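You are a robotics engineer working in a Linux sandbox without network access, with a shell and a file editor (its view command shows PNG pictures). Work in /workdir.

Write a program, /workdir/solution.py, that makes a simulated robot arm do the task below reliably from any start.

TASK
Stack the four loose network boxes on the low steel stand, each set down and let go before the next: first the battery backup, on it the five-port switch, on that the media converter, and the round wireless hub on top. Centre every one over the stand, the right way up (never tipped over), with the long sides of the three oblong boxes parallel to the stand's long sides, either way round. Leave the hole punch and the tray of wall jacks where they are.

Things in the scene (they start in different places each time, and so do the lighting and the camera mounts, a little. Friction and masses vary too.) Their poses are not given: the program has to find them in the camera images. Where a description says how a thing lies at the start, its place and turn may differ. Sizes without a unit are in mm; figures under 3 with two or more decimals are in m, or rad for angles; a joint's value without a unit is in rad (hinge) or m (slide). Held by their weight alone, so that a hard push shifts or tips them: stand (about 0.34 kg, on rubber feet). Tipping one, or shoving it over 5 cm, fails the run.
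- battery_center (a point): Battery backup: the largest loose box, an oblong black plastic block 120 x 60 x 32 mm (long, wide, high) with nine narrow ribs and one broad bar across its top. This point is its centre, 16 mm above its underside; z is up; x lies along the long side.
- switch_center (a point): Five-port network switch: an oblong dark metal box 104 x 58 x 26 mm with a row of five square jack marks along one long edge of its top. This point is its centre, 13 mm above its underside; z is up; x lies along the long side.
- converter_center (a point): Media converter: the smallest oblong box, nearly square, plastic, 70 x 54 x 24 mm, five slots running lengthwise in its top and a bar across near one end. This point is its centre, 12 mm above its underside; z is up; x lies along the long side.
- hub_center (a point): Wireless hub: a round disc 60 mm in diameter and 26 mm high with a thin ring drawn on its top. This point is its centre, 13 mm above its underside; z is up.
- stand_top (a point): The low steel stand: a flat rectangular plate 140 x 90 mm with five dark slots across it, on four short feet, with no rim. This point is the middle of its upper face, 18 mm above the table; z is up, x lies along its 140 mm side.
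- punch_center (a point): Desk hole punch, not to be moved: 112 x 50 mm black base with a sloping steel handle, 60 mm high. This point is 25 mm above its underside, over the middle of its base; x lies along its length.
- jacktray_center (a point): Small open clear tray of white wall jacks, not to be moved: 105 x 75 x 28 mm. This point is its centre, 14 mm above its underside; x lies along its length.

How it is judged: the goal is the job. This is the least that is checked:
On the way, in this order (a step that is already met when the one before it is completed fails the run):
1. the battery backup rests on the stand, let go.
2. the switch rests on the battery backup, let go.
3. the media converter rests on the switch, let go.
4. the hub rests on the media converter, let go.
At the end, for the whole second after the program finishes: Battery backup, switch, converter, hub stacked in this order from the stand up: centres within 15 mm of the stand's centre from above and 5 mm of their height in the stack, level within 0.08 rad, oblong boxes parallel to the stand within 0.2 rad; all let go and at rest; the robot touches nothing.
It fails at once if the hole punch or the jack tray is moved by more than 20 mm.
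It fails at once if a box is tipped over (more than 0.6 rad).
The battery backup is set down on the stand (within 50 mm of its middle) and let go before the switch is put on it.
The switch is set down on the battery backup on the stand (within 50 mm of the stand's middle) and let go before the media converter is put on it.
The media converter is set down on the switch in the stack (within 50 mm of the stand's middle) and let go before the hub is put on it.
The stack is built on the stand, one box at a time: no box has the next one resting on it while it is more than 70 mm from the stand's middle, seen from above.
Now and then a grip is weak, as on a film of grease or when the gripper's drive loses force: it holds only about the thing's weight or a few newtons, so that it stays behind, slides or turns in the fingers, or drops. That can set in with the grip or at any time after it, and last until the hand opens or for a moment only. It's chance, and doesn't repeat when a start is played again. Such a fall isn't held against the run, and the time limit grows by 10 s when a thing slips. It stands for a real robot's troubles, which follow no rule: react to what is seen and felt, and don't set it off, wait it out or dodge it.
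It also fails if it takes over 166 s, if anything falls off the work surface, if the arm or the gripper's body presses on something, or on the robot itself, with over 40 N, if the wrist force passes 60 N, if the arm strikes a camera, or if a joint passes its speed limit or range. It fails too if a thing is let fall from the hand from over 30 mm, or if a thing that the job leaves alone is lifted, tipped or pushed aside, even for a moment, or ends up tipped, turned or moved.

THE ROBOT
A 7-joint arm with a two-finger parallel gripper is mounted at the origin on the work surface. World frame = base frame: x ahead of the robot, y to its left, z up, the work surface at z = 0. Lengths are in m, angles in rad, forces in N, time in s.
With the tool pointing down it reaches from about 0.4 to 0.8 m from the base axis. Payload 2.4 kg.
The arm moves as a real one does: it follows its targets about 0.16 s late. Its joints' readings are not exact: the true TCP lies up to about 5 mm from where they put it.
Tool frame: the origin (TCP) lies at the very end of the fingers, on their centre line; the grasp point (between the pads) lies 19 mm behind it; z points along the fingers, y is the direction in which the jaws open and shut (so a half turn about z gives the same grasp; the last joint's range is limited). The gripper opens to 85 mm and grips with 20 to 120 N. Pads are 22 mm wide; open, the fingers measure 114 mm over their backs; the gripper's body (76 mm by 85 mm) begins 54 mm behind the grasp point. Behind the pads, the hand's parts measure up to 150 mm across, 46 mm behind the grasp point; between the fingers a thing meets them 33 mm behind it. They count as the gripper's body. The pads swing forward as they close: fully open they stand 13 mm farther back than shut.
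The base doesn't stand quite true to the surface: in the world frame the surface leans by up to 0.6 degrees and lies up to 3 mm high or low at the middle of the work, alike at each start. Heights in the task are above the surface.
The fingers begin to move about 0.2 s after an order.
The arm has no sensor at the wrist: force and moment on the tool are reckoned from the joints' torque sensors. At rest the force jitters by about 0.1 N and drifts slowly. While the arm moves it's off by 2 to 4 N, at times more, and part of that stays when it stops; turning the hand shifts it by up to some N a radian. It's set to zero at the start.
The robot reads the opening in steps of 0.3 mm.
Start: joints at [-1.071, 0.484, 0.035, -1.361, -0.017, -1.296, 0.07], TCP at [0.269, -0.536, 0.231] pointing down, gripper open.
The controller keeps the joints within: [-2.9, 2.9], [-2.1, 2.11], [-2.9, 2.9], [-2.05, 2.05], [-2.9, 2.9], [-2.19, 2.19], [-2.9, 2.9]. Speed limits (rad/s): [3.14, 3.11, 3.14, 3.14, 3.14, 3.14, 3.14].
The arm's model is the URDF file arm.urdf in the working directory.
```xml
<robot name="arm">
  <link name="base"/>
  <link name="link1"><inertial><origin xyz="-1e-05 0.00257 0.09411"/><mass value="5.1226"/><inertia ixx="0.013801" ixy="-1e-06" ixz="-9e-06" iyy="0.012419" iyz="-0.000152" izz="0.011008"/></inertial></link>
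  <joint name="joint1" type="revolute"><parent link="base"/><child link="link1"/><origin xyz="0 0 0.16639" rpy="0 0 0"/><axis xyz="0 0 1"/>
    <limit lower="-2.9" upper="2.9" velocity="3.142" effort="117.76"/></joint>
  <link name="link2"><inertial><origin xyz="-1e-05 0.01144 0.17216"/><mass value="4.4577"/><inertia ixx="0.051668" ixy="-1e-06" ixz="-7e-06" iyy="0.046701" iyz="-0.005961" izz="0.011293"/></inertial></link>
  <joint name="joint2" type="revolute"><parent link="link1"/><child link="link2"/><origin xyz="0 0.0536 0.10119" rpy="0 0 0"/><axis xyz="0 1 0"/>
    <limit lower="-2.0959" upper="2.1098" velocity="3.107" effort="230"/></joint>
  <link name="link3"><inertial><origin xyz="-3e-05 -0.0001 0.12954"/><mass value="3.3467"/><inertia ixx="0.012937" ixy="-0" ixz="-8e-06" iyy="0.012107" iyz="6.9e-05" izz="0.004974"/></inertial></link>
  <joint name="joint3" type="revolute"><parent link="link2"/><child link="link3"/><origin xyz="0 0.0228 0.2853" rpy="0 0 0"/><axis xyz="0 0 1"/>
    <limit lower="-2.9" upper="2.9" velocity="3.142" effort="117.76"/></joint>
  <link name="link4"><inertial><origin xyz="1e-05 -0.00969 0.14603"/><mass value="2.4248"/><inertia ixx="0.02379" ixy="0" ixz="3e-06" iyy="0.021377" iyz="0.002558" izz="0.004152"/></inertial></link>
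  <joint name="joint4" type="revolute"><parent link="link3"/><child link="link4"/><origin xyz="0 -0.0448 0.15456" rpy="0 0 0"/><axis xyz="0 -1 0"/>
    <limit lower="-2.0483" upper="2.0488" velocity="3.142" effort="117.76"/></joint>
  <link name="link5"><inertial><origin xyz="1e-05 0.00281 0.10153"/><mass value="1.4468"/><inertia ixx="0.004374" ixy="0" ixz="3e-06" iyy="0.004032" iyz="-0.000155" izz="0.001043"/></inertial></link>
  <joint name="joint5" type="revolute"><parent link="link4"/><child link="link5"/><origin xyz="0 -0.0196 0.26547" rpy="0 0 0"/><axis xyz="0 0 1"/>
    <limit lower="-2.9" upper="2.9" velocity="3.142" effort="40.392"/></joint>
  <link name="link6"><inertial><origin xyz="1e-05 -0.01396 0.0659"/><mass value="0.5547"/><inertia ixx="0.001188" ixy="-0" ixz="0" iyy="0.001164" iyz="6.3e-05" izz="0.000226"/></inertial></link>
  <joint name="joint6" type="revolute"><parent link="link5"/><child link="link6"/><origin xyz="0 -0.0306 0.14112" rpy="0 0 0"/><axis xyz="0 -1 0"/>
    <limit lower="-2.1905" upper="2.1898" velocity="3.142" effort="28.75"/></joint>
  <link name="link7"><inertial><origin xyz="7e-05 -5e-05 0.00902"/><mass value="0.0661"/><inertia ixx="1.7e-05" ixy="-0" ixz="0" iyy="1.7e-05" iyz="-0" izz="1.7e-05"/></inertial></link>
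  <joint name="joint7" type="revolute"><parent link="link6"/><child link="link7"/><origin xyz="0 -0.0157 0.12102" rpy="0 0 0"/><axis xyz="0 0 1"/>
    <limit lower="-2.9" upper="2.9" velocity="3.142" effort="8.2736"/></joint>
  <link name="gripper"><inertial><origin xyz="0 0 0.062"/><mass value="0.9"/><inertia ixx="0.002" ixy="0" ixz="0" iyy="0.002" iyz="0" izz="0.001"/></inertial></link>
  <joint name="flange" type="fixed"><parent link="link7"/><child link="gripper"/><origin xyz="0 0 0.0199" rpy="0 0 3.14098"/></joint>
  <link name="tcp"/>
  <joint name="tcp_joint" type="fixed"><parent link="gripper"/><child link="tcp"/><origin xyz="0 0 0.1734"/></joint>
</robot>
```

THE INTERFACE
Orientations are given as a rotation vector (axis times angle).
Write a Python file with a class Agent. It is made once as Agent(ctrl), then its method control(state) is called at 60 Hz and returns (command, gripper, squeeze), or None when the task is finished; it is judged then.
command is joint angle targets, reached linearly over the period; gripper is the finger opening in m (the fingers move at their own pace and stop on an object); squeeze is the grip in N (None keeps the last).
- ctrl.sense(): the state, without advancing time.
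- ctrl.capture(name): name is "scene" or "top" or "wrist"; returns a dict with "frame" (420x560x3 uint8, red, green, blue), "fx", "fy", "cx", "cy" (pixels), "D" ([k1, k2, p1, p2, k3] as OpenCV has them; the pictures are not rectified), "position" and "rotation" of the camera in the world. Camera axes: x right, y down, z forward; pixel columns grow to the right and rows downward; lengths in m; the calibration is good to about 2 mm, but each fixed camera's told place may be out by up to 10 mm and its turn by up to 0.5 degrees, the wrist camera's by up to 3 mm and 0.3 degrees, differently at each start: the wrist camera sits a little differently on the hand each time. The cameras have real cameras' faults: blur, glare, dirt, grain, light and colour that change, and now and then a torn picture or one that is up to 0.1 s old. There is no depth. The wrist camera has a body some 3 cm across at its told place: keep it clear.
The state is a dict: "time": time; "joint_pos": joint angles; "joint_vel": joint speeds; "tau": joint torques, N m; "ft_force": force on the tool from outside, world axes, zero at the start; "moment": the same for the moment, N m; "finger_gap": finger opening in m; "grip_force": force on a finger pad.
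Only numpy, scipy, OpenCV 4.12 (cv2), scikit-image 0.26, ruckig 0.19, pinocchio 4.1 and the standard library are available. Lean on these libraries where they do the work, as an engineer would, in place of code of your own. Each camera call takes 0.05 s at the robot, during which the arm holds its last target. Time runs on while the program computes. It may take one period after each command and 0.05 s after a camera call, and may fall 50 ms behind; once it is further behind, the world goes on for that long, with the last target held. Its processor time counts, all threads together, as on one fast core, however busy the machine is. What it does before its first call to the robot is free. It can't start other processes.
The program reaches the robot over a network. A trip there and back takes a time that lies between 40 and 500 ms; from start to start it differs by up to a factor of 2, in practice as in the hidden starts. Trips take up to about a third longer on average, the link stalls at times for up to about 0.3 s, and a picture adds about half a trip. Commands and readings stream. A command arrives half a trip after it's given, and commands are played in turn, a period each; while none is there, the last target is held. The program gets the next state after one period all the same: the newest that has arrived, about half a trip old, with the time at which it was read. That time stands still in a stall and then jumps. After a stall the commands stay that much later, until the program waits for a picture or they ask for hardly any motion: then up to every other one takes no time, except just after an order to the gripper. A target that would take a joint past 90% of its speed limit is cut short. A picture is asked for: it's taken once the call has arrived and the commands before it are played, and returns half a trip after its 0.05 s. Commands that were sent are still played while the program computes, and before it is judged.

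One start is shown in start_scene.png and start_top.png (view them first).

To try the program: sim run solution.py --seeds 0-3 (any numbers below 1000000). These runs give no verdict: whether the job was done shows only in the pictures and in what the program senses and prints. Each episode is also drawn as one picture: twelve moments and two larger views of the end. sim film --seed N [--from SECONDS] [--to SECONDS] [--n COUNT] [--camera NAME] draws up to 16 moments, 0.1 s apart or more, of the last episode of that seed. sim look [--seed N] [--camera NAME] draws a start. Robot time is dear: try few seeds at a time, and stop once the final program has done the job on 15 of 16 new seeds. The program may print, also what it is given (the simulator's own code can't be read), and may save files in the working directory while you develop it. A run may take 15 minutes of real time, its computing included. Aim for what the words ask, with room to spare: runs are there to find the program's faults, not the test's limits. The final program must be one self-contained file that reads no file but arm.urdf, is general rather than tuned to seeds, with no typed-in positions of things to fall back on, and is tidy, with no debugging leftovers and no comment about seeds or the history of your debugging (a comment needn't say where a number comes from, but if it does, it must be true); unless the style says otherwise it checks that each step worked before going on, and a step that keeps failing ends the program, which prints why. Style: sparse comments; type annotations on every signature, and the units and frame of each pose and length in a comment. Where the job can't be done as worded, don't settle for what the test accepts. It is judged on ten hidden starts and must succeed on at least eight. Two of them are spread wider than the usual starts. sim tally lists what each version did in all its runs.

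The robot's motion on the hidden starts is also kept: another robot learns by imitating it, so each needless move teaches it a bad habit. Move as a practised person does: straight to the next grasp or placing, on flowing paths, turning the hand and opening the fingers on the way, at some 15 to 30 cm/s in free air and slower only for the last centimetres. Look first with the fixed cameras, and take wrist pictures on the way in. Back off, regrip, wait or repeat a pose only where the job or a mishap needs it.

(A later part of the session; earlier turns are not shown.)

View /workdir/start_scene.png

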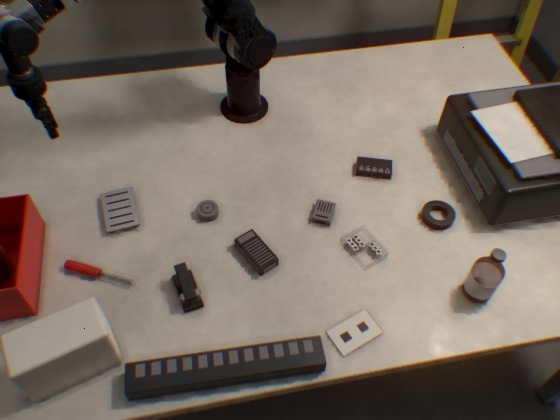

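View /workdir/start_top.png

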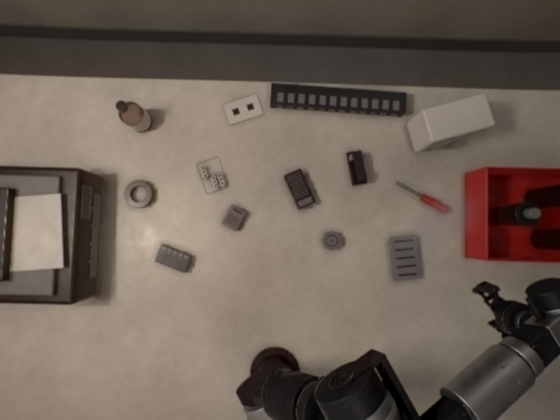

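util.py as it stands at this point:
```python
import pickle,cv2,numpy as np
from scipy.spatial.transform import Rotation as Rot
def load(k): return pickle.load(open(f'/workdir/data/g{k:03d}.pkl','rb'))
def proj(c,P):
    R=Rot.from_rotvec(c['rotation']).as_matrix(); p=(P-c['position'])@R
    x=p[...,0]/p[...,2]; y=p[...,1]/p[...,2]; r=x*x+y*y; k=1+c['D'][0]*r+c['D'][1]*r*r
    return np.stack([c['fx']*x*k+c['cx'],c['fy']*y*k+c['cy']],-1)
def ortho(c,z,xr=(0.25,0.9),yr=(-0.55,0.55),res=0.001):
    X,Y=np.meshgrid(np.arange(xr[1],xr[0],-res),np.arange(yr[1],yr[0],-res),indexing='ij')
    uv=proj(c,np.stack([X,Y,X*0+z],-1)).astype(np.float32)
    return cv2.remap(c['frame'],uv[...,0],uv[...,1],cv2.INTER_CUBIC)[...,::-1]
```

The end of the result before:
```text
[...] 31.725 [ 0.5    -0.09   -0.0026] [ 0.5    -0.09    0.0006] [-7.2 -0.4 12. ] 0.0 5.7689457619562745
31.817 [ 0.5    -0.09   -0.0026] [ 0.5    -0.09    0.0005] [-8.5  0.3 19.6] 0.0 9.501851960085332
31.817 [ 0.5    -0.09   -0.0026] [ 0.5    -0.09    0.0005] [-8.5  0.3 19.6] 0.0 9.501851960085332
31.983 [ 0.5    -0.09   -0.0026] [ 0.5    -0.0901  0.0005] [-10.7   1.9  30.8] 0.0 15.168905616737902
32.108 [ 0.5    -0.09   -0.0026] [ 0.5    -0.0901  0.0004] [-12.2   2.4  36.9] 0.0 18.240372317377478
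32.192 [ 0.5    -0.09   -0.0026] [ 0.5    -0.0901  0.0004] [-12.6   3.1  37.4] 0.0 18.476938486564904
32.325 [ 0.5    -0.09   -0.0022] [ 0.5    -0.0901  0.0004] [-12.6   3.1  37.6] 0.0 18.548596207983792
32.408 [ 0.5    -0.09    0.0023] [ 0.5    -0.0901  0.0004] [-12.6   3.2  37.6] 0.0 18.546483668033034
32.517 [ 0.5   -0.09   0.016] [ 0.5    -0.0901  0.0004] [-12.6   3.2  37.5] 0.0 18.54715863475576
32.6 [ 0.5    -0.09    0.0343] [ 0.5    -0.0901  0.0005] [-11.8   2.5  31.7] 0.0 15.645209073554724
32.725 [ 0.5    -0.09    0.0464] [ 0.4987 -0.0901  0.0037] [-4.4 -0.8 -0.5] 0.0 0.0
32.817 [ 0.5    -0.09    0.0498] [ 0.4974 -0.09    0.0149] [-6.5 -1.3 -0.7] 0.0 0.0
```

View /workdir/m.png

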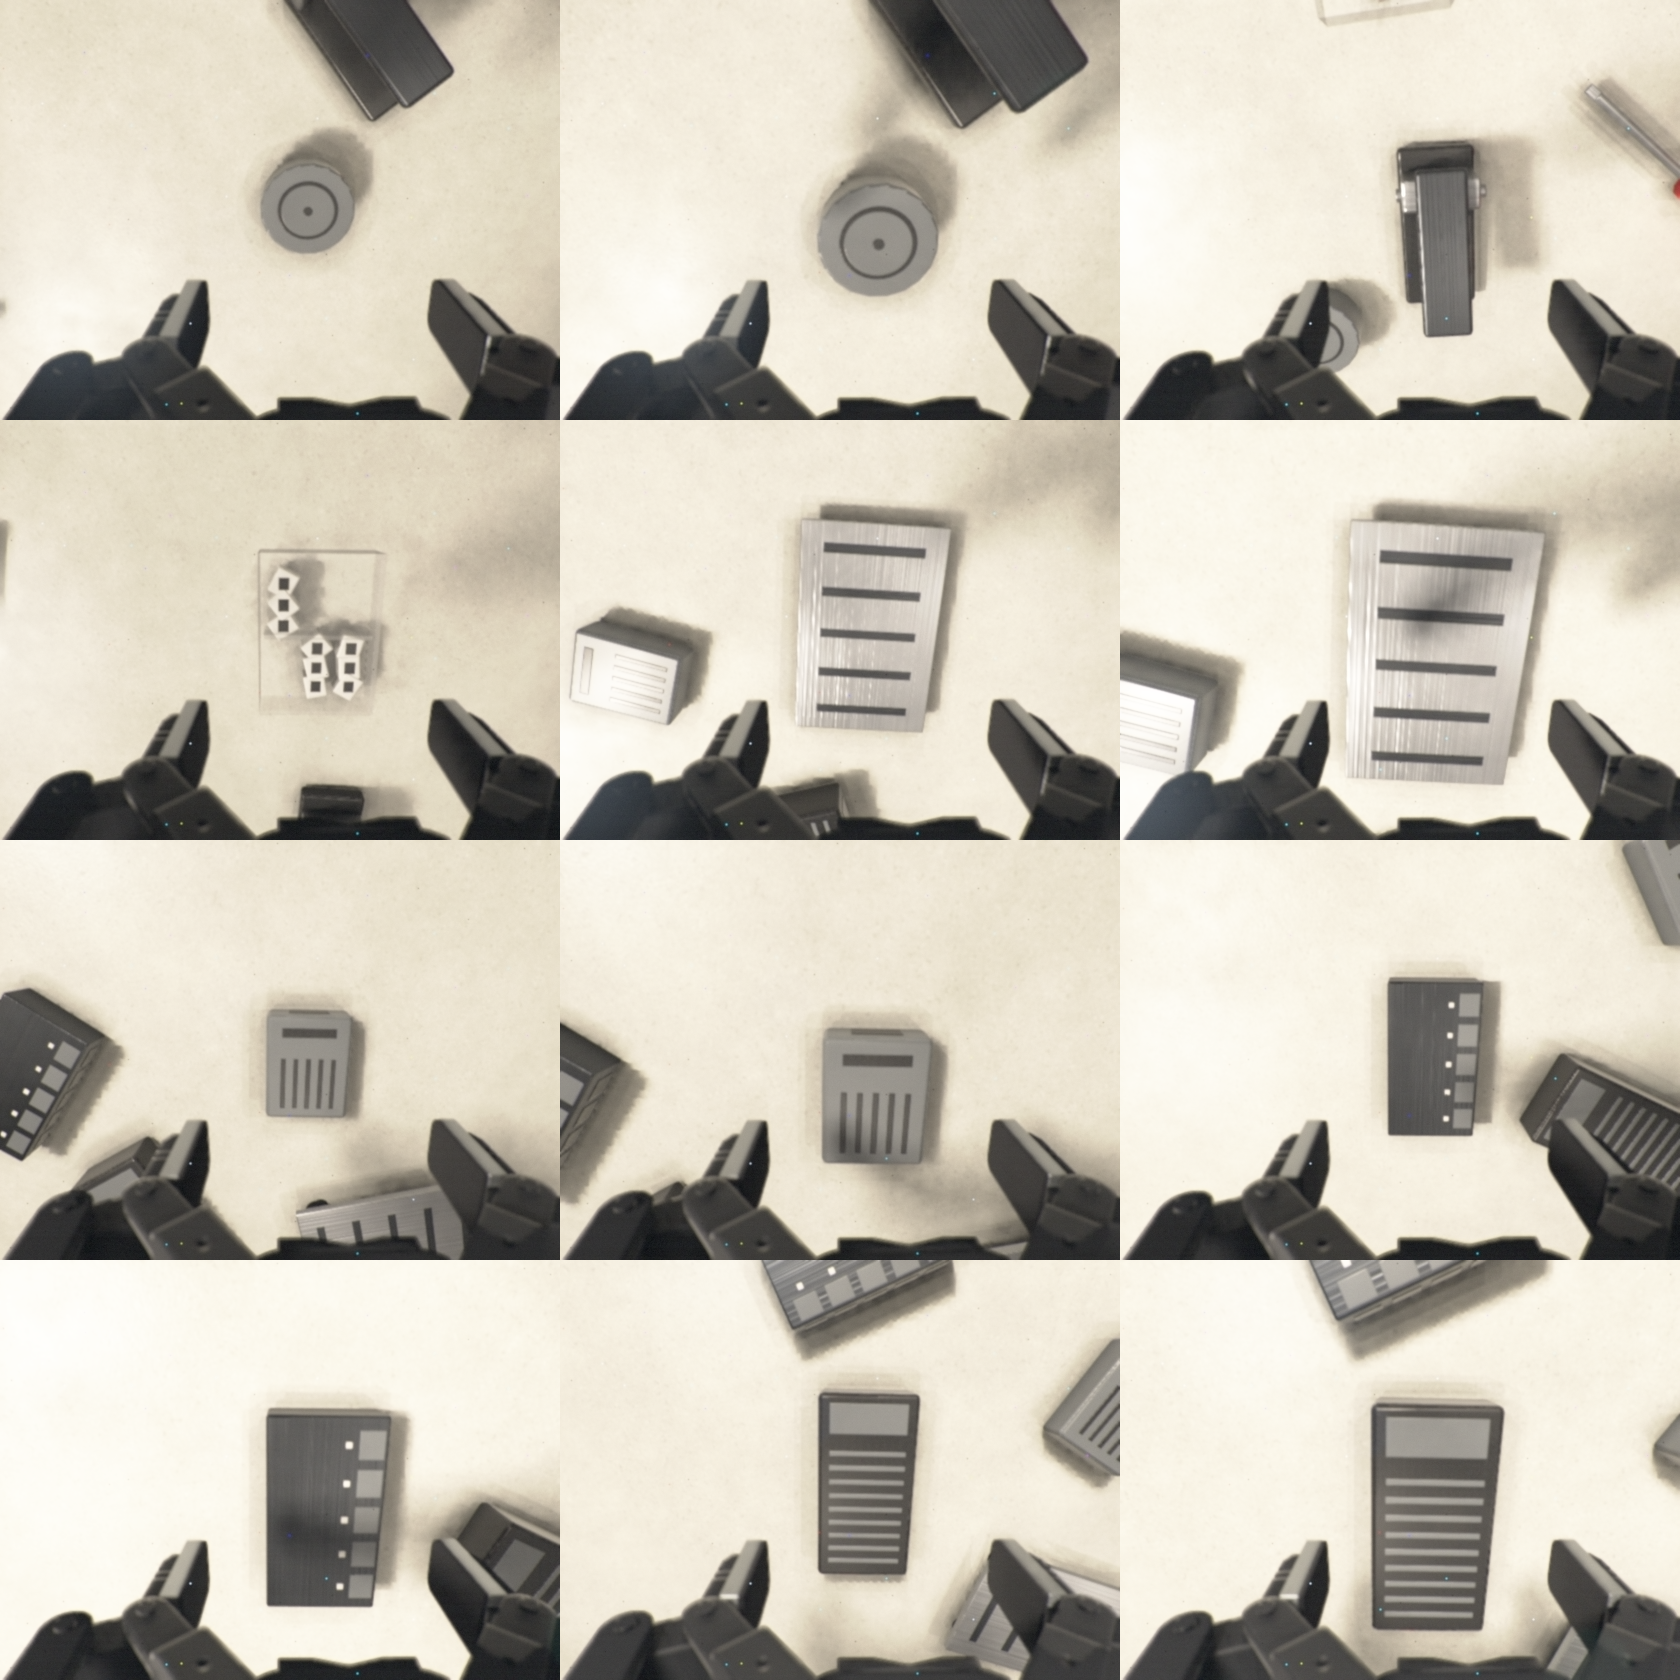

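```bash
cd /workdir; cat > meas.py <<'E'
from util import *
log,pics=pickle.load(open('logs/exp1.pkl','rb'))
out=[]
for i,h in [(2,.026),(9,.018),(12,.024),(15,.026),(18,.032),(6,0.015),(4,0.02)]:
    t,c,st,p=pics[i]
    u,v=np.meshgrid(np.arange(-90,90,.25),np.arange(-60,60,.25)[::-1]); ca,sa=np.cos(p[3]),np.sin(p[3])
    P=np.stack([p[0]+(ca*u-sa*v)/1e3,p[1]+(sa*u+ca*v)/1e3,u*0+h],-1); uv=proj(c,P).astype('f4')
    im=cv2.remap(c['frame'],uv[...,0],uv[...,1],cv2.INTER_CUBIC)[...,::-1].copy(); out.append(im)
pickle.dump(out,open('logs/rect.pkl','wb'))
out.append(out[0]*0)
cv2.imwrite('m.png',np.vstack([np.hstack(out[i:i+2]) for i in range(0,8,2)]))
E
python meas.py
```

View /workdir/m.png

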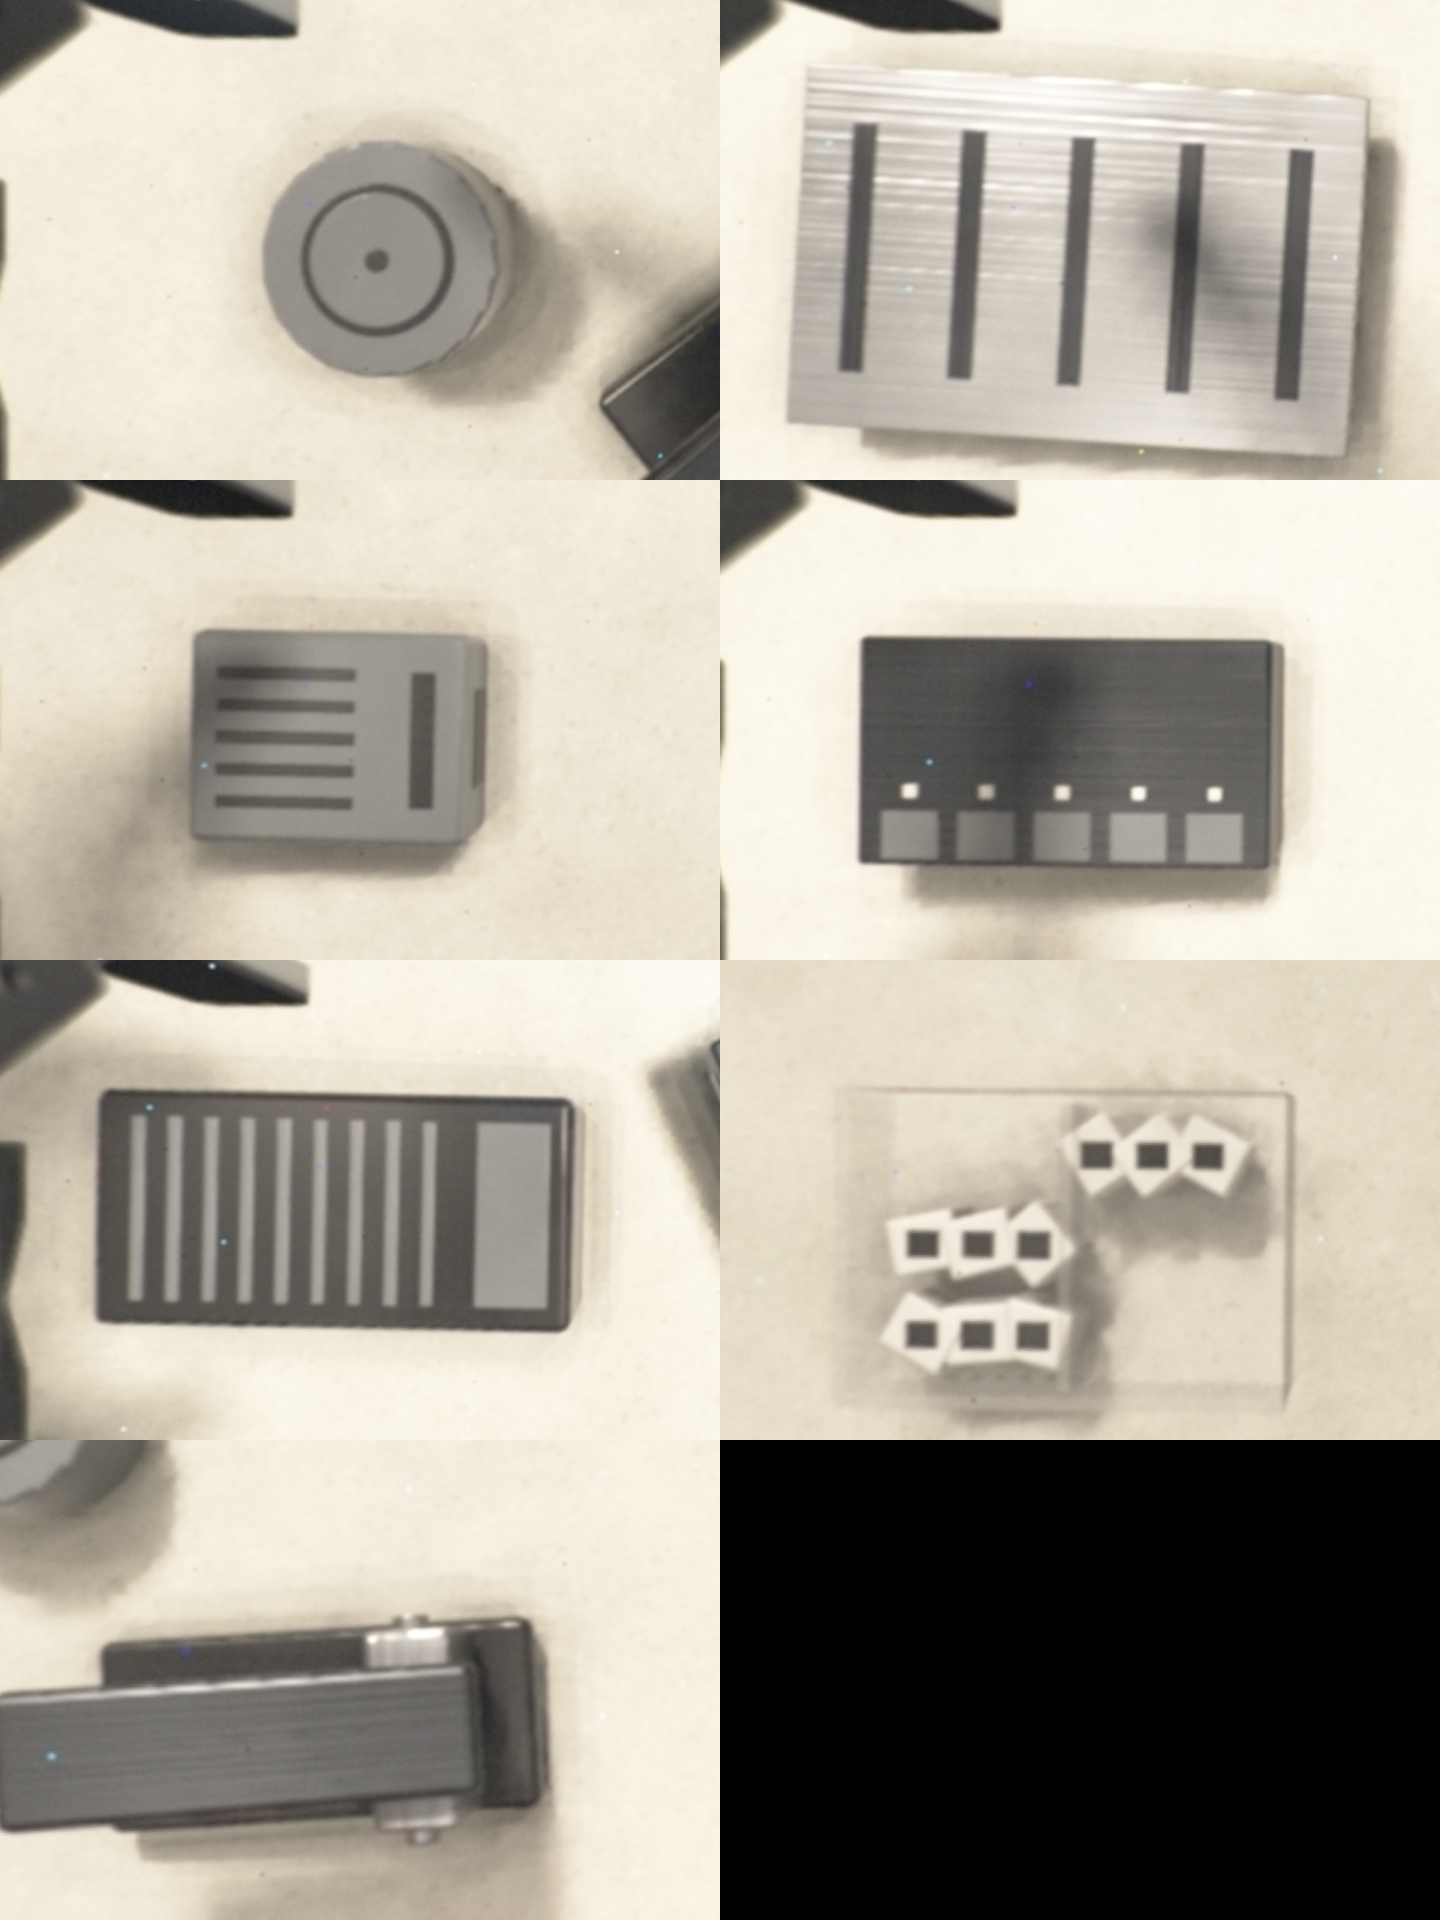

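```bash
cd /workdir; cat > p1.py <<'E'
"""Stack four network boxes on a steel stand.

Lengths are in m, angles in rad, forces in N and times in s, in the world frame, unless a comment says otherwise.
"""
from __future__ import annotations

from collections.abc import Generator, Iterator
from dataclasses import dataclass, replace
from functools import cache
from itertools import product
from typing import Any

import cv2
import numpy as np
import pinocchio as pin
from scipy.ndimage import convolve1d, map_coordinates
from scipy.spatial.transform import Rotation

Array = np.ndarray
MM = 1e-3
DT = 1 / 60

cv2.setNumThreads(1)


# ---------------------------------------------------------------- things

@dataclass(frozen=True)
class Patch:
    """A rectangle or disc on a top face; mm in the thing's frame. Tone is log brightness against the table."""
    x: float
    y: float
    length: float
    width: float
    tone: float
    disc: bool = False

    def distance(self, xy: Array) -> Array:
        """Signed distance in mm from points (mm, thing's frame) to the border."""
        d = np.abs(xy - [self.x, self.y])
        if self.disc:
            return np.linalg.norm(d, axis=-1) - self.length / 2
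        d = d - [self.length / 2, self.width / 2]
        return np.linalg.norm(np.maximum(d, 0), axis=-1) + np.minimum(d.max(-1), 0)

    def border(self, step: float) -> Array:
        """Rows of x, y (mm, thing's frame) and outward normal, about step mm apart."""
        if self.disc:
            a = np.linspace(0, 2 * np.pi, max(6, round(np.pi * self.length / step)), endpoint=False)
            normal = np.c_[np.cos(a), np.sin(a)]
            return np.c_[normal * self.length / 2 + [self.x, self.y], normal]
        rows = []
        size = np.array([self.length, self.width])
        for normal in np.array([[1, 0], [-1, 0], [0, 1], [0, -1]]):
            along = np.abs(normal[::-1])
            count = max(1, int(size @ along / step))
            for t in (np.arange(count) + 0.5) / count - 0.5:
                rows.append([*((normal / 2 + t * along) * size + [self.x, self.y]), *normal])
        return np.array(rows)


@dataclass(frozen=True, eq=False)
class Shape:
    name: str
    height: float  # m, of the top face above the underside
    body: Patch
    marks: tuple[Patch, ...] = ()
    period: float = 2 * np.pi  # rad; the turn after which it looks the same, 0 if any


STAND = Shape("stand", 0.018, Patch(0, 0, 140, 90, -0.25),
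              tuple(Patch(27.3 * i, 0, 6, 62, -1.0) for i in range(-2, 3)), np.pi)
BATTERY = Shape("battery backup", 0.032, Patch(0, 0, 120, 60, -1.0),
                (*(Patch(-13.5 + 9.2 * i, 0, 3.6, 46.4, -0.45) for i in range(-4, 5)), Patch(44.4, 0, 18, 46.4, -0.45)))
SWITCH = Shape("switch", 0.026, Patch(0, 0, 104, 58, -1.0),
               (*(Patch(19.2 * i, -21.5, 14, 12, -0.45) for i in range(-2, 3)),
                *(Patch(19.2 * i, -10.4, 4, 4, 0.0) for i in range(-2, 3))))
CONVERTER = Shape("media converter", 0.024, Patch(0, 0, 70, 54, -0.5),
                  (*(Patch(-11.2, 8.1 * i, 35, 3.2, -1.0) for i in range(-2, 3)), Patch(23, 0, 6, 34, -1.0)))
HUB = Shape("hub", 0.026, Patch(0, 0, 60, 60, -0.5, True),
            (Patch(0, 0, 38.6, 38.6, -1.0, True), Patch(0, 0, 34.4, 34.4, -0.5, True), Patch(0, 0, 6, 6, -1.0, True)), 0)
PUNCH = Shape("hole punch", 0.060, Patch(0, 0, 112, 50, -1.3), (), np.pi)
JACKS = [(x + 14 * i, y) for x, y in ((22, 22.5), (-21, 0), (-21, -22.5)) for i in (-1, 0, 1)]  # mm, tray's frame
TRAY = Shape("jack tray", 0.028, Patch(0, 0, 105, 75, -0.05),
             (*(Patch(x, y, 16, 17, 0.15) for x, y in JACKS), *(Patch(x, y, 8, 7, -1.0) for x, y in JACKS)))
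TAPE = Shape("tape roll", 0.025, Patch(0, 0, 92, 92, -1.0, True), (Patch(0, 0, 44, 44, 0.0, True),), 0)
BOXES = (BATTERY, SWITCH, CONVERTER, HUB)
SHAPES = (STAND, *BOXES, PUNCH, TRAY, TAPE)


def spin(yaw: float) -> Array:
    return np.array([[np.cos(yaw), -np.sin(yaw)], [np.sin(yaw), np.cos(yaw)]])


def wrap(angle: float, period: float = 2 * np.pi) -> float:
    return (angle + period / 2) % period - period / 2


@dataclass
class Thing:
    shape: Shape
    top: Array  # m, world: the middle of the top face
    yaw: float  # rad about world z, of the long side
    pitch: float = 0.0  # rad about its own y axis
    score: float = 0.0  # how well it matched the picture

    def rotation(self) -> Array:
        return pin.rpy.rpyToMatrix(0.0, self.pitch, self.yaw)

    def distance(self, xy: Array) -> Array:
        """Signed distance in m from world points to the outline, seen from above."""
        return self.shape.body.distance((xy - self.top[:2]) @ spin(self.yaw) / MM) * MM


# ---------------------------------------------------------------- cameras

class Picture:
    def __init__(self, shot: dict[str, Any]) -> None:
        self.shot = shot
        self.position = np.array(shot["position"], float)  # m, world
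        self.rotation = Rotation.from_rotvec(shot["rotation"]).as_matrix()  # camera to world
        self.matrix = np.array([[shot["fx"], 0, shot["cx"]], [0, shot["fy"], shot["cy"]], [0, 0, 1]])
        self.distortion = np.array(shot["D"], float)
        self.log = np.log(cv2.cvtColor(shot["frame"].astype(np.float32), cv2.COLOR_RGB2GRAY) + 12)

    def project(self, points: Array) -> Array:
        """Pixels of world points (m), shape (n, 3)."""
        local = (points - self.position) @ self.rotation
        zero = np.zeros(3)
        return cv2.projectPoints(local, zero, zero, self.matrix, self.distortion)[0][:, 0]

    def plan_view(self, centre: Array, yaw: float, size: tuple[int, int], cell: float) -> Array:
        """The level plane through centre (m, world), cell m a pixel; columns run along yaw, rows 90 degrees left of it."""
        axes = np.vstack([spin(yaw) * cell, [0, 0]])
        corner = centre - axes @ (np.array(size) - 1) / 2
        to_camera = self.rotation.T @ np.c_[axes, corner - self.position]
        maps = cv2.initUndistortRectifyMap(self.matrix, self.distortion, np.eye(3), to_camera_inverse(to_camera), size, cv2.CV_32FC1)
        return cv2.remap(self.log, *maps, cv2.INTER_CUBIC, borderMode=cv2.BORDER_REPLICATE)


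def to_camera_inverse(m):
    return np.linalg.inv(m)


def blur(image: Array, sigma: float) -> Array:
    return cv2.GaussianBlur(image, (0, 0), sigma)


MAP_CELL = 0.0025  # m a pixel of the table map
MAP_CENTRE = np.array([0.5, 0.0, 0.025])  # m, world; at about the height of the top faces
MAP_SIZE = (320, 540)  # pixels along world x and y
REACH = (0.36, 0.84)  # m from the base axis: where things are looked for


def detail(view: Array, floor: float) -> Array:
    """Edges and markings, with shading removed and contrast evened out."""
    band = blur(view, 0.7) - blur(view, 2.5)
    return band / np.sqrt(blur(band * band, 3.0) + floor ** 2)


@cache
def templates(shape: Shape) -> list[tuple[float, Array, Array]]:
    """Yaw, zero-mean unit pattern and footprint, on the map's grid, for every turn of a shape."""
    cell, fine = MAP_CELL / MM, 3
    half = int((np.hypot(shape.body.length, shape.body.width) / 2 + 10) / cell)
    axis = (np.arange((2 * half + 1) * fine) - ((2 * half + 1) * fine - 1) / 2) * cell / fine
    grid = np.dstack(np.meshgrid(axis, axis))
    result = []
    for yaw in np.arange(0, max(shape.period, 0.01) - 1e-6, np.pi / 18):
        xy = grid @ spin(yaw)
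        image = np.zeros(xy.shape[:2], np.float32)
        for patch in (shape.body, *shape.marks):
            image[patch.distance(xy) < 0] = patch.tone
        image = cv2.resize(image, (2 * half + 1,) * 2, interpolation=cv2.INTER_AREA)
        inside = shape.body.distance(xy[fine // 2::fine, fine // 2::fine]) < 6
        pattern = detail(blur(image, 0.7), 0.04)
        pattern = (pattern - pattern[inside].mean()) * inside
        result.append((float(yaw), pattern / np.linalg.norm(pattern), inside))
    return result
E
cat > t1.py <<'E'
from p1 import *
from util import load
import time,pickle
def maps(pic):
    F=detail(pic.plan_view(MAP_CENTRE,0,MAP_SIZE,MAP_CELL),0.02)
    out={}
    for s in SHAPES:
        T=templates(s); h=len(T[0][1])//2; P=cv2.copyMakeBorder(F,h,h,h,h,cv2.BORDER_CONSTANT)
        S=np.stack([cv2.matchTemplate(P,t,cv2.TM_CCORR)/np.sqrt(np.maximum(cv2.matchTemplate(P*P,m.astype('f4'),cv2.TM_CCORR),0)+0.05*m.sum()) for y,t,m in T])
        out[s.name]=S
    return F,out
X,Y=np.meshgrid(*[(np.arange(n)-(n-1)/2)*MAP_CELL+c for n,c in zip(MAP_SIZE,MAP_CENTRE)])
ok=(np.hypot(X,Y)>REACH[0])&(np.hypot(X,Y)<REACH[1])
ims=[]
for k in range(20):
    d=load(k); t=time.time(); (F0,A),(F1,B)=[maps(Picture(d['caps'][i][1])) for i in (0,1)]
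    c=cv2.matchTemplate(blur(F1,1),blur(F0*ok,1)[16:-16,16:-16],cv2.TM_CCORR); dy,dx=np.array(np.unravel_index(c.argmax(),c.shape))-16
    print(k,'shift',dx,dy,round(time.time()-t,2))
    for s in SHAPES:
        a=A[s.name].max(0); b=np.roll(B[s.name].max(0),(-dy,-dx),(0,1)); b=cv2.dilate(b,np.ones((7,7)))
        S=(a+b)*ok/2; r=[]
        for j in range(3):
            i=np.unravel_index(S.argmax(),S.shape); r.append(f'({X[i]:.2f},{Y[i]:+.2f}) {a[i]:.2f}/{b[i]:.2f}'); S[np.hypot(X-X[i],Y-Y[i])<.05]=0
        print('   %-16s'%s.name,' | '.join(r))
    if k==0: cv2.imwrite('m.png',np.hstack([F0,F1])*70+128)
E
python t1.py
```

```text
0 shift -2 0 16.97
   stand            (0.61,+0.04) 0.34/0.51 | (0.66,+0.01) 0.23/0.45 | (0.55,+0.05) 0.32/0.27
   battery backup   (0.45,+0.08) 0.65/0.28 | (0.79,+0.11) 0.44/0.39 | (0.61,+0.03) 0.34/0.37
   switch           (0.39,+0.24) 0.64/0.25 | (0.79,+0.11) 0.44/0.45 | (0.43,-0.63) 0.53/0.32
   media converter  (0.47,-0.30) 0.61/0.47 | (0.58,+0.17) 0.50/0.48 | (0.41,-0.63) 0.54/0.38
   hub              (0.57,+0.52) 0.21/0.70 | (0.46,-0.30) 0.46/0.39 | (0.40,-0.22) 0.52/0.32
   hole punch       (0.49,-0.29) 0.81/0.57 | (0.44,-0.62) 0.59/0.56 | (0.50,-0.62) 0.49/0.55
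   jack tray        (0.48,+0.63) 0.31/0.24 | (0.66,+0.02) 0.30/0.24 | (0.61,+0.06) 0.22/0.30
   tape roll        (0.58,+0.50) 0.54/0.31 | (0.58,+0.18) 0.26/0.32 | (0.40,+0.24) 0.33/0.21
1 shift 7 1 6.97
   stand            (0.46,+0.01) 0.50/0.63 | (0.41,+0.04) 0.39/0.53 | (0.52,+0.02) 0.46/0.37
   battery backup   (0.53,-0.22) 0.66/0.35 | (0.47,+0.54) 0.49/0.47 | (0.41,+0.54) 0.43/0.43
   switch           (0.50,-0.36) 0.70/0.46 | (0.48,+0.54) 0.47/0.43 | (0.46,+0.02) 0.39/0.47
   media converter  (0.58,+0.30) 0.54/0.59 | (0.65,-0.16) 0.53/0.53 | (0.49,-0.33) 0.51/0.53
   hub              (0.58,+0.30) 0.46/0.35 | (0.60,-0.17) 0.45/0.35 | (0.44,+0.28) 0.42/0.35
   hole punch       (0.63,-0.16) 0.73/0.56 | (0.51,-0.63) 0.51/0.56 | (0.42,+0.62) 0.61/0.46
   jack tray        (0.51,+0.01) 0.26/0.35 | (0.44,+0.02) 0.29/0.29 | (0.63,+0.04) 0.21/0.35
   tape roll        (0.55,+0.43) 0.63/0.42 | (0.41,-0.65) 0.28/0.23 | (0.54,-0.24) 0.17/0.29
2 shift 13 -6 3.94
   stand            (0.53,+0.30) 0.39/0.49 | (0.48,+0.31) 0.44/0.32 | (0.58,+0.29) 0.41/0.19
   battery backup   (0.53,-0.05) 0.88/0.22 | (0.69,-0.16) 0.56/0.26 | (0.51,+0.23) 0.36/0.44
   switch           (0.69,-0.15) 0.77/0.30 | (0.62,+0.10) 0.42/0.52 | (0.53,-0.04) 0.54/0.28
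   media converter  (0.67,-0.13) 0.57/0.53 | (0.45,-0.31) 0.60/0.50 | (0.62,+0.10) 0.56/0.46
   hub              (0.67,+0.17) 0.39/0.43 | (0.64,+0.09) 0.43/0.39 | (0.49,-0.29) 0.45/0.35
   hole punch       (0.46,-0.30) 0.69/0.65 | (0.41,+0.64) 0.67/0.55 | (0.43,-0.61) 0.60/0.58
   jack tray        (0.58,+0.28) 0.29/0.26 | (0.51,+0.28) 0.23/0.30 | (0.41,+0.14) 0.36/0.17
   tape roll        (0.56,+0.45) 0.74/0.41 | (0.25,+0.62) 0.28/0.25 | (0.44,+0.11) 0.27/0.22
3 shift 3 3 3.67
   stand            (0.71,+0.08) 0.61/0.41 | (0.76,+0.06) 0.45/0.32 | (0.65,+0.09) 0.30/0.47
   battery backup   (0.48,+0.29) 0.47/0.64 | (0.45,+0.63) 0.48/0.42 | (0.37,+0.63) 0.35/0.44
   switch           (0.52,+0.11) 0.74/0.38 | (0.43,+0.63) 0.43/0.43 | (0.74,+0.06) 0.32/0.53
   media converter  (0.66,-0.20) 0.56/0.53 | (0.71,-0.18) 0.49/0.55 | (0.54,-0.16) 0.51/0.53
   hub              (0.66,-0.20) 0.43/0.32 | (0.64,+0.24) 0.39/0.36 | (0.22,+0.53) 0.35/0.36
   hole punch       (0.68,-0.19) 0.73/0.74 | (0.44,-0.62) 0.52/0.62 | (0.51,-0.62) 0.43/0.62
   jack tray        (0.42,-0.27) 0.23/0.42 | (0.73,+0.06) 0.24/0.33 | (0.39,-0.32) 0.21/0.31
   tape roll        (0.59,+0.42) 0.60/0.35 | (0.53,-0.15) 0.28/0.28 | (0.57,+0.55) 0.23/0.27
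4 shift 5 0 4.39
   stand            (0.59,+0.18) 0.53/0.34 | (0.54,+0.18) 0.28/0.44 | (0.64,+0.18) 0.47/0.10
   battery backup   (0.46,+0.28) 0.83/0.39 | (0.60,-0.09) 0.49/0.29 | (0.43,-0.62) 0.59/0.17
   switch           (0.60,-0.08) 0.81/0.45 | (0.42,-0.62) 0.56/0.29 | (0.45,+0.28) 0.46/0.38
   media converter  (0.55,-0.29) 0.58/0.50 | (0.61,-0.05) 0.51/0.53 | (0.64,-0.22) 0.51/0.50
   hub              (0.43,+0.16) 0.57/0.37 | (0.60,-0.19) 0.47/0.26 | (0.40,-0.62) 0.37/0.31
   hole punch       (0.62,-0.21) 0.68/0.38 | (0.43,-0.62) 0.59/0.47 | (0.42,+0.60) 0.43/0.59
   jack tray        (0.43,-0.09) 0.39/0.23 | (0.64,+0.18) 0.34/0.28 | (0.54,+0.17) 0.30/0.25
   tape roll        (0.59,+0.48) 0.78/0.45 | (0.54,-0.28) 0.28/0.30 | (0.47,-0.08) 0.24/0.23
5 shift 5 -4 3.24
   stand            (0.69,-0.18) 0.65/0.61 | (0.74,-0.19) 0.39/0.55 | (0.64,-0.16) 0.46/0.48
   battery backup   (0.59,+0.11) 0.76/0.40 | (0.50,+0.02) 0.60/0.42 | (0.71,-0.20) 0.39/0.44
   switch           (0.50,+0.03) 0.84/0.55 | (0.61,+0.09) 0.41/0.42 | (0.51,-0.03) 0.54/0.26
   media converter  (0.58,+0.12) 0.55/0.49 | (0.43,+0.37) 0.54/0.44 | (0.55,-0.31) 0.45/0.52
   hub              (0.48,-0.15) 0.66/0.36 | (0.48,+0.34) 0.43/0.43 | (0.55,+0.47) 0.22/0.58
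   hole punch       (0.45,+0.36) 0.67/0.47 | (0.43,-0.62) 0.58/0.54 | (0.49,-0.62) 0.50/0.51
   jack tray        (0.67,-0.00) 0.27/0.39 | (0.74,-0.20) 0.30/0.30 | (0.55,+0.16) 0.23/0.29
   tape roll        (0.57,+0.45) 0.64/0.41 | (0.62,+0.55) 0.30/0.23 | (0.66,-0.18) 0.27/0.24
6 shift 9 1 3.45
   stand            (0.39,-0.41) 0.59/0.44 | (0.44,-0.41) 0.44/0.57 | (0.33,-0.40) 0.38/0.37
   battery backup   (0.54,+0.36) 0.46/0.50 | (0.29,+0.63) 0.30/0.59 | (0.43,+0.63) 0.31/0.58
   switch           (0.40,-0.13) 0.73/0.32 | (0.54,+0.37) 0.35/0.44 | (0.56,+0.60) 0.42/0.35
   media converter  (0.69,+0.21) 0.51/0.54 | (0.64,+0.22) 0.48/0.50 | (0.54,+0.37) 0.54/0.40
   hub              (0.59,-0.15) 0.70/0.37 | (0.64,+0.22) 0.45/0.39 | (0.73,+0.21) 0.37/0.39
   hole punch       (0.67,+0.21) 0.80/0.75 | (0.44,-0.63) 0.46/0.58 | (0.43,+0.59) 0.43/0.60
   jack tray        (0.48,+0.14) 0.32/0.28 | (0.46,-0.42) 0.27/0.31 | (0.39,-0.38) 0.25/0.27
   tape roll        (0.58,+0.48) 0.76/0.42 | (0.57,+0.35) 0.24/0.25 | (0.52,-0.09) 0.16/0.27
7 shift 3 3 4.49
   stand            (0.64,+0.13) 0.54/0.65 | (0.59,+0.11) 0.49/0.48 | (0.69,+0.15) 0.49/0.46
   battery backup   (0.64,-0.14) 0.79/0.30 | (0.65,+0.12) 0.36/0.44 | (0.67,+0.06) 0.41/0.39
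   switch           (0.47,-0.28) 0.84/0.55 | (0.64,-0.14) 0.49/0.35 | (0.78,+0.11) 0.42/0.41
   media converter  (0.66,-0.12) 0.50/0.57 | (0.51,-0.09) 0.51/0.52 | (0.47,-0.26) 0.52/0.50
   hub              (0.53,+0.21) 0.56/0.40 | (0.46,-0.06) 0.43/0.36 | (0.47,-0.31) 0.30/0.45
   hole punch       (0.49,-0.07) 0.71/0.45 | (0.44,-0.62) 0.46/0.60 | (0.52,-0.62) 0.45/0.61
   jack tray        (0.41,+0.13) 0.28/0.50 | (0.69,+0.14) 0.32/0.30 | (0.64,+0.10) 0.30/0.30
   tape roll        (0.55,+0.42) 0.75/0.46 | (0.62,+0.30) 0.29/0.23 | (0.40,-0.64) 0.27/0.23
8 shift 8 -1 4.1
   stand            (0.46,-0.40) 0.52/0.46 | (0.51,-0.38) 0.44/0.52 | (0.41,-0.40) 0.38/0.32
   battery backup   (0.64,-0.23) 0.83/0.57 | (0.41,+0.63) 0.49/0.57 | (0.32,+0.63) 0.39/0.60
   switch           (0.42,-0.11) 0.71/0.69 | (0.35,+0.63) 0.41/0.53 | (0.42,+0.63) 0.43/0.47
   media converter  (0.39,+0.29) 0.69/0.47 | (0.65,-0.27) 0.53/0.44 | (0.47,+0.10) 0.49/0.48
   hub              (0.46,+0.10) 0.58/0.49 | (0.59,+0.03) 0.47/0.34 | (0.41,-0.62) 0.40/0.35
   hole punch       (0.62,+0.03) 0.66/0.55 | (0.46,+0.59) 0.36/0.59 | (0.40,+0.59) 0.39/0.51
   jack tray        (0.64,+0.19) 0.44/0.44 | (0.59,+0.18) 0.24/0.42 | (0.69,+0.22) 0.30/0.31
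   tape roll        (0.53,+0.43) 0.74/0.40 | (0.42,-0.64) 0.33/0.16 | (0.70,+0.03) 0.21/0.27
9 shift 0 0 3.71
   stand            (0.60,-0.26) 0.63/0.63 | (0.66,-0.25) 0.45/0.52 | (0.55,-0.27) 0.40/0.46
   battery backup   (0.44,+0.55) 0.54/0.37 | (0.55,-0.07) 0.44/0.45 | (0.34,+0.41) 0.50/0.39
   switch           (0.55,-0.07) 0.78/0.44 | (0.53,-0.62) 0.41/0.38 | (0.50,-0.04) 0.43/0.37
   media converter  (0.35,+0.40) 0.49/0.58 | (0.32,+0.44) 0.44/0.55 | (0.62,+0.19) 0.55/0.42
   hub              (0.57,+0.46) 0.22/0.63 | (0.41,+0.19) 0.49/0.29 | (0.63,+0.16) 0.40/0.37
   hole punch       (0.64,+0.21) 0.66/0.50 | (0.44,-0.62) 0.45/0.62 | (0.51,-0.62) 0.42/0.62
   jack tray        (0.60,+0.06) 0.19/0.40 | (0.65,-0.26) 0.25/0.32 | (0.60,-0.26) 0.27/0.27
   tape roll        (0.58,+0.44) 0.66/0.36 | (0.46,-0.34) 0.28/0.24 | (0.58,-0.29) 0.22/0.26
10 shift 8 3 3.49
   stand            (0.39,-0.22) 0.51/0.57 | (0.34,-0.24) 0.40/0.46 | (0.44,-0.21) 0.36/0.50
   battery backup   (0.60,-0.00) 0.68/0.68 | (0.64,+0.21) 0.37/0.44 | (0.78,+0.11) 0.41/0.40
   switch           (0.60,-0.16) 0.69/0.52 | (0.43,-0.62) 0.53/0.31 | (0.78,+0.11) 0.43/0.40
   media converter  (0.59,-0.18) 0.52/0.52 | (0.61,-0.13) 0.50/0.51 | (0.42,+0.30) 0.53/0.43
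   hub              (0.47,-0.06) 0.55/0.30 | (0.55,+0.47) 0.26/0.57 | (0.41,+0.30) 0.44/0.36
   hole punch       (0.44,+0.31) 0.67/0.48 | (0.43,-0.62) 0.54/0.59 | (0.42,+0.63) 0.69/0.37
   jack tray        (0.44,-0.22) 0.29/0.30 | (0.65,+0.21) 0.28/0.29 | (0.41,+0.34) 0.23/0.31
   tape roll        (0.56,+0.46) 0.71/0.38 | (0.54,+0.16) 0.21/0.31 | (0.65,-0.00) 0.16/0.31
11 shift 4 -4 3.4
   stand            (0.62,+0.26) 0.65/0.61 | (0.67,+0.26) 0.54/0.50 | (0.57,+0.26) 0.52/0.47
   battery backup   (0.53,-0.08) 0.82/0.44 | (0.40,+0.63) 0.37/0.54 | (0.33,+0.63) 0.32/0.51
   switch           (0.39,+0.20) 0.81/0.71 | (0.54,-0.09) 0.52/0.41 | (0.42,-0.63) 0.53/0.38
   media converter  (0.44,+0.09) 0.58/0.50 | (0.34,-0.24) 0.60/0.44 | (0.40,-0.63) 0.59/0.40
   hub              (0.62,-0.27) 0.49/0.45 | (0.43,+0.09) 0.46/0.38 | (0.40,-0.63) 0.35/0.37
   hole punch       (0.46,+0.09) 0.71/0.59 | (0.43,-0.62) 0.57/0.53 | (0.49,-0.62) 0.52/0.49
   jack tray        (0.67,+0.25) 0.30/0.31 | (0.34,-0.12) 0.29/0.30 | (0.62,+0.25) 0.31/0.28
   tape roll        (0.52,+0.42) 0.77/0.43 | (0.25,+0.62) 0.27/0.22 | (0.56,-0.09) 0.21/0.27
12 shift 9 -5 4.21
   stand            (0.38,+0.20) 0.56/0.49 | (0.43,+0.19) 0.44/0.42 | (0.33,+0.21) 0.41/0.44
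   battery backup   (0.50,-0.22) 0.65/0.53 | (0.79,+0.10) 0.41/0.41 | (0.41,+0.19) 0.40/0.40
   switch           (0.47,+0.40) 0.69/0.64 | (0.78,+0.11) 0.42/0.42 | (0.57,+0.61) 0.33/0.46
   media converter  (0.67,-0.16) 0.58/0.47 | (0.46,+0.38) 0.50/0.48 | (0.48,+0.43) 0.49/0.49
   hub              (0.66,+0.12) 0.49/0.31 | (0.66,-0.16) 0.40/0.37 | (0.39,-0.55) 0.32/0.41
   hole punch       (0.69,-0.15) 0.76/0.62 | (0.59,-0.55) 0.52/0.46 | (0.42,-0.55) 0.55/0.39
   jack tray        (0.43,+0.19) 0.29/0.32 | (0.34,+0.22) 0.28/0.27 | (0.37,+0.18) 0.27/0.26
   tape roll        (0.60,+0.44) 0.81/0.48 | (0.41,-0.56) 0.27/0.30 | (0.46,-0.02) 0.25/0.31
13 shift 4 -2 3.46
   stand            (0.69,-0.20) 0.61/0.41 | (0.74,-0.20) 0.44/0.42 | (0.63,-0.19) 0.29/0.49
   battery backup   (0.31,+0.64) 0.42/0.52 | (0.45,+0.40) 0.20/0.73 | (0.47,+0.64) 0.52/0.41
   switch           (0.44,+0.56) 0.50/0.36 | (0.64,-0.21) 0.41/0.44 | (0.44,+0.41) 0.36/0.48
   media converter  (0.57,+0.01) 0.45/0.56 | (0.24,+0.56) 0.48/0.50 | (0.43,-0.08) 0.52/0.46
   hub              (0.43,-0.07) 0.57/0.32 | (0.59,+0.49) 0.48/0.37 | (0.58,-0.01) 0.53/0.27
   hole punch       (0.44,-0.62) 0.49/0.60 | (0.50,-0.62) 0.44/0.58 | (0.71,+0.26) 0.71/0.28
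   jack tray        (0.43,-0.32) 0.17/0.44 | (0.71,-0.21) 0.24/0.33 | (0.63,-0.20) 0.28/0.25
   tape roll        (0.59,+0.48) 0.41/0.46 | (0.55,+0.16) 0.28/0.30 | (0.49,+0.38) 0.30/0.26
14 shift 7 -1 3.74
   stand            (0.56,-0.29) 0.44/0.51 | (0.61,-0.30) 0.39/0.44 | (0.51,-0.27) 0.33/0.38
   battery backup   (0.50,+0.24) 0.54/0.61 | (0.42,-0.07) 0.64/0.46 | (0.55,-0.26) 0.34/0.47
   switch           (0.50,+0.23) 0.82/0.69 | (0.45,+0.26) 0.43/0.49 | (0.48,-0.62) 0.39/0.45
   media converter  (0.34,+0.37) 0.60/0.57 | (0.53,+0.22) 0.53/0.44 | (0.68,+0.22) 0.52/0.43
   hub              (0.60,-0.08) 0.43/0.42 | (0.34,+0.37) 0.38/0.37 | (0.63,+0.21) 0.46/0.27
   hole punch       (0.66,+0.22) 0.72/0.35 | (0.41,+0.63) 0.71/0.27 | (0.32,+0.63) 0.64/0.28
   jack tray        (0.55,-0.46) 0.26/0.38 | (0.57,-0.26) 0.31/0.24 | (0.55,-0.31) 0.29/0.26
   tape roll        (0.53,+0.43) 0.81/0.45 | (0.34,+0.39) 0.27/0.27 | (0.41,-0.04) 0.26/0.22
15 shift 8 -2 3.83
   stand            (0.54,-0.26) 0.45/0.53 | (0.59,-0.24) 0.38/0.43 | (0.49,-0.27) 0.30/0.49
   battery backup   (0.41,-0.19) 0.51/0.66 | (0.54,-0.27) 0.40/0.42 | (0.59,-0.25) 0.30/0.45
   switch           (0.56,+0.27) 0.58/0.35 | (0.44,+0.20) 0.42/0.44 | (0.57,+0.61) 0.35/0.48
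   media converter  (0.44,+0.21) 0.64/0.46 | (0.43,+0.36) 0.59/0.48 | (0.57,-0.06) 0.55/0.44
   hub              (0.57,-0.07) 0.56/0.33 | (0.42,+0.36) 0.47/0.32 | (0.48,+0.39) 0.41/0.33
   hole punch       (0.45,+0.37) 0.66/0.55 | (0.56,+0.27) 0.56/0.58 | (0.42,+0.63) 0.70/0.31
   jack tray        (0.75,-0.12) 0.36/0.33 | (0.57,-0.23) 0.26/0.35 | (0.61,-0.28) 0.28/0.32
   tape roll        (0.59,+0.42) 0.82/0.46 | (0.78,-0.13) 0.27/0.28 | (0.44,-0.17) 0.21/0.28
16 shift 13 6 3.63
   stand            (0.49,+0.43) 0.73/0.35 | (0.54,+0.42) 0.40/0.37 | (0.44,+0.44) 0.38/0.38
   battery backup   (0.68,+0.01) 0.67/0.53 | (0.59,+0.16) 0.48/0.35 | (0.78,+0.09) 0.41/0.41
   switch           (0.59,+0.15) 0.83/0.50 | (0.78,+0.10) 0.43/0.43 | (0.55,+0.59) 0.37/0.48
   media converter  (0.34,-0.38) 0.46/0.58 | (0.58,+0.13) 0.44/0.60 | (0.47,+0.08) 0.54/0.44
   hub              (0.46,+0.08) 0.48/0.39 | (0.44,-0.09) 0.46/0.31 | (0.51,+0.06) 0.29/0.43
   hole punch       (0.48,+0.07) 0.69/0.67 | (0.46,+0.59) 0.34/0.60 | (0.78,+0.10) 0.45/0.46
   jack tray        (0.71,+0.06) 0.28/0.27 | (0.65,-0.26) 0.23/0.31 | (0.52,+0.41) 0.28/0.26
   tape roll        (0.67,+0.41) 0.77/0.37 | (0.70,-0.27) 0.29/0.27 | (0.34,-0.37) 0.21/0.35
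17 shift 12 0 4.17
   stand            (0.64,+0.16) 0.51/0.43 | (0.58,+0.16) 0.40/0.40 | (0.69,+0.17) 0.38/0.21
   battery backup   (0.46,+0.16) 0.81/0.43 | (0.56,-0.62) 0.48/0.28 | (0.78,+0.12) 0.36/0.36
   switch           (0.49,-0.22) 0.71/0.44 | (0.52,-0.62) 0.49/0.40 | (0.45,+0.15) 0.50/0.37
   media converter  (0.67,-0.01) 0.54/0.51 | (0.56,-0.09) 0.50/0.48 | (0.41,-0.62) 0.57/0.38
   hub              (0.57,-0.09) 0.70/0.36 | (0.41,-0.06) 0.43/0.30 | (0.46,-0.08) 0.32/0.39
   hole punch       (0.43,-0.07) 0.72/0.56 | (0.44,-0.61) 0.62/0.61 | (0.52,-0.61) 0.55/0.61
   jack tray        (0.43,+0.33) 0.25/0.39 | (0.69,+0.15) 0.35/0.25 | (0.38,-0.06) 0.19/0.39
   tape roll        (0.53,+0.46) 0.74/0.43 | (0.68,-0.01) 0.28/0.18 | (0.48,+0.32) 0.23/0.21
18 shift 14 -5 5.07
   stand            (0.41,+0.35) 0.38/0.50 | (0.45,+0.31) 0.27/0.52 | (0.35,+0.36) 0.31/0.40
   battery backup   (0.31,-0.32) 0.67/0.44 | (0.61,+0.24) 0.43/0.35 | (0.29,+0.64) 0.31/0.43
   switch           (0.62,+0.24) 0.77/0.29 | (0.32,-0.31) 0.47/0.47 | (0.42,-0.62) 0.54/0.27
   media converter  (0.58,-0.22) 0.57/0.46 | (0.39,+0.12) 0.62/0.40 | (0.60,+0.23) 0.56/0.43
   hub              (0.44,-0.08) 0.62/0.31 | (0.52,+0.46) 0.19/0.61 | (0.57,-0.22) 0.42/0.36
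   hole punch       (0.60,-0.22) 0.73/0.51 | (0.42,-0.61) 0.59/0.56 | (0.48,-0.61) 0.53/0.58
   jack tray        (0.23,-0.34) 0.22/0.35 | (0.38,+0.36) 0.27/0.27 | (0.45,+0.32) 0.24/0.27
   tape roll        (0.53,+0.45) 0.71/0.38 | (0.63,+0.24) 0.24/0.40 | (0.39,+0.13) 0.23/0.31
19 shift 0 -3 7.05
   stand            (0.57,+0.12) 0.53/0.66 | (0.62,+0.14) 0.34/0.57 | (0.52,+0.11) 0.30/0.54
   battery backup   (0.35,+0.39) 0.44/0.57 | (0.79,+0.11) 0.43/0.40 | (0.64,-0.33) 0.50/0.28
   switch           (0.37,+0.39) 0.69/0.57 | (0.42,-0.60) 0.50/0.35 | (0.79,+0.13) 0.42/0.40
   media converter  (0.39,+0.38) 0.58/0.56 | (0.47,-0.05) 0.58/0.49 | (0.55,-0.10) 0.49/0.47
   hub              (0.55,-0.10) 0.54/0.30 | (0.42,-0.57) 0.35/0.46 | (0.47,-0.06) 0.42/0.28
   hole punch       (0.54,-0.57) 0.55/0.62 | (0.49,-0.57) 0.54/0.58 | (0.59,-0.57) 0.48/0.62
   jack tray        (0.47,-0.26) 0.27/0.41 | (0.62,+0.12) 0.29/0.30 | (0.39,+0.19) 0.25/0.26
   tape roll        (0.60,+0.49) 0.78/0.41 | (0.66,-0.34) 0.24/0.30 | (0.61,-0.31) 0.28/0.23
[ WARN:0@17.782] global loadsave.cpp:1063 imwrite_ Unsupported depth image for selected encoder is fallbacked to CV_8U.
```

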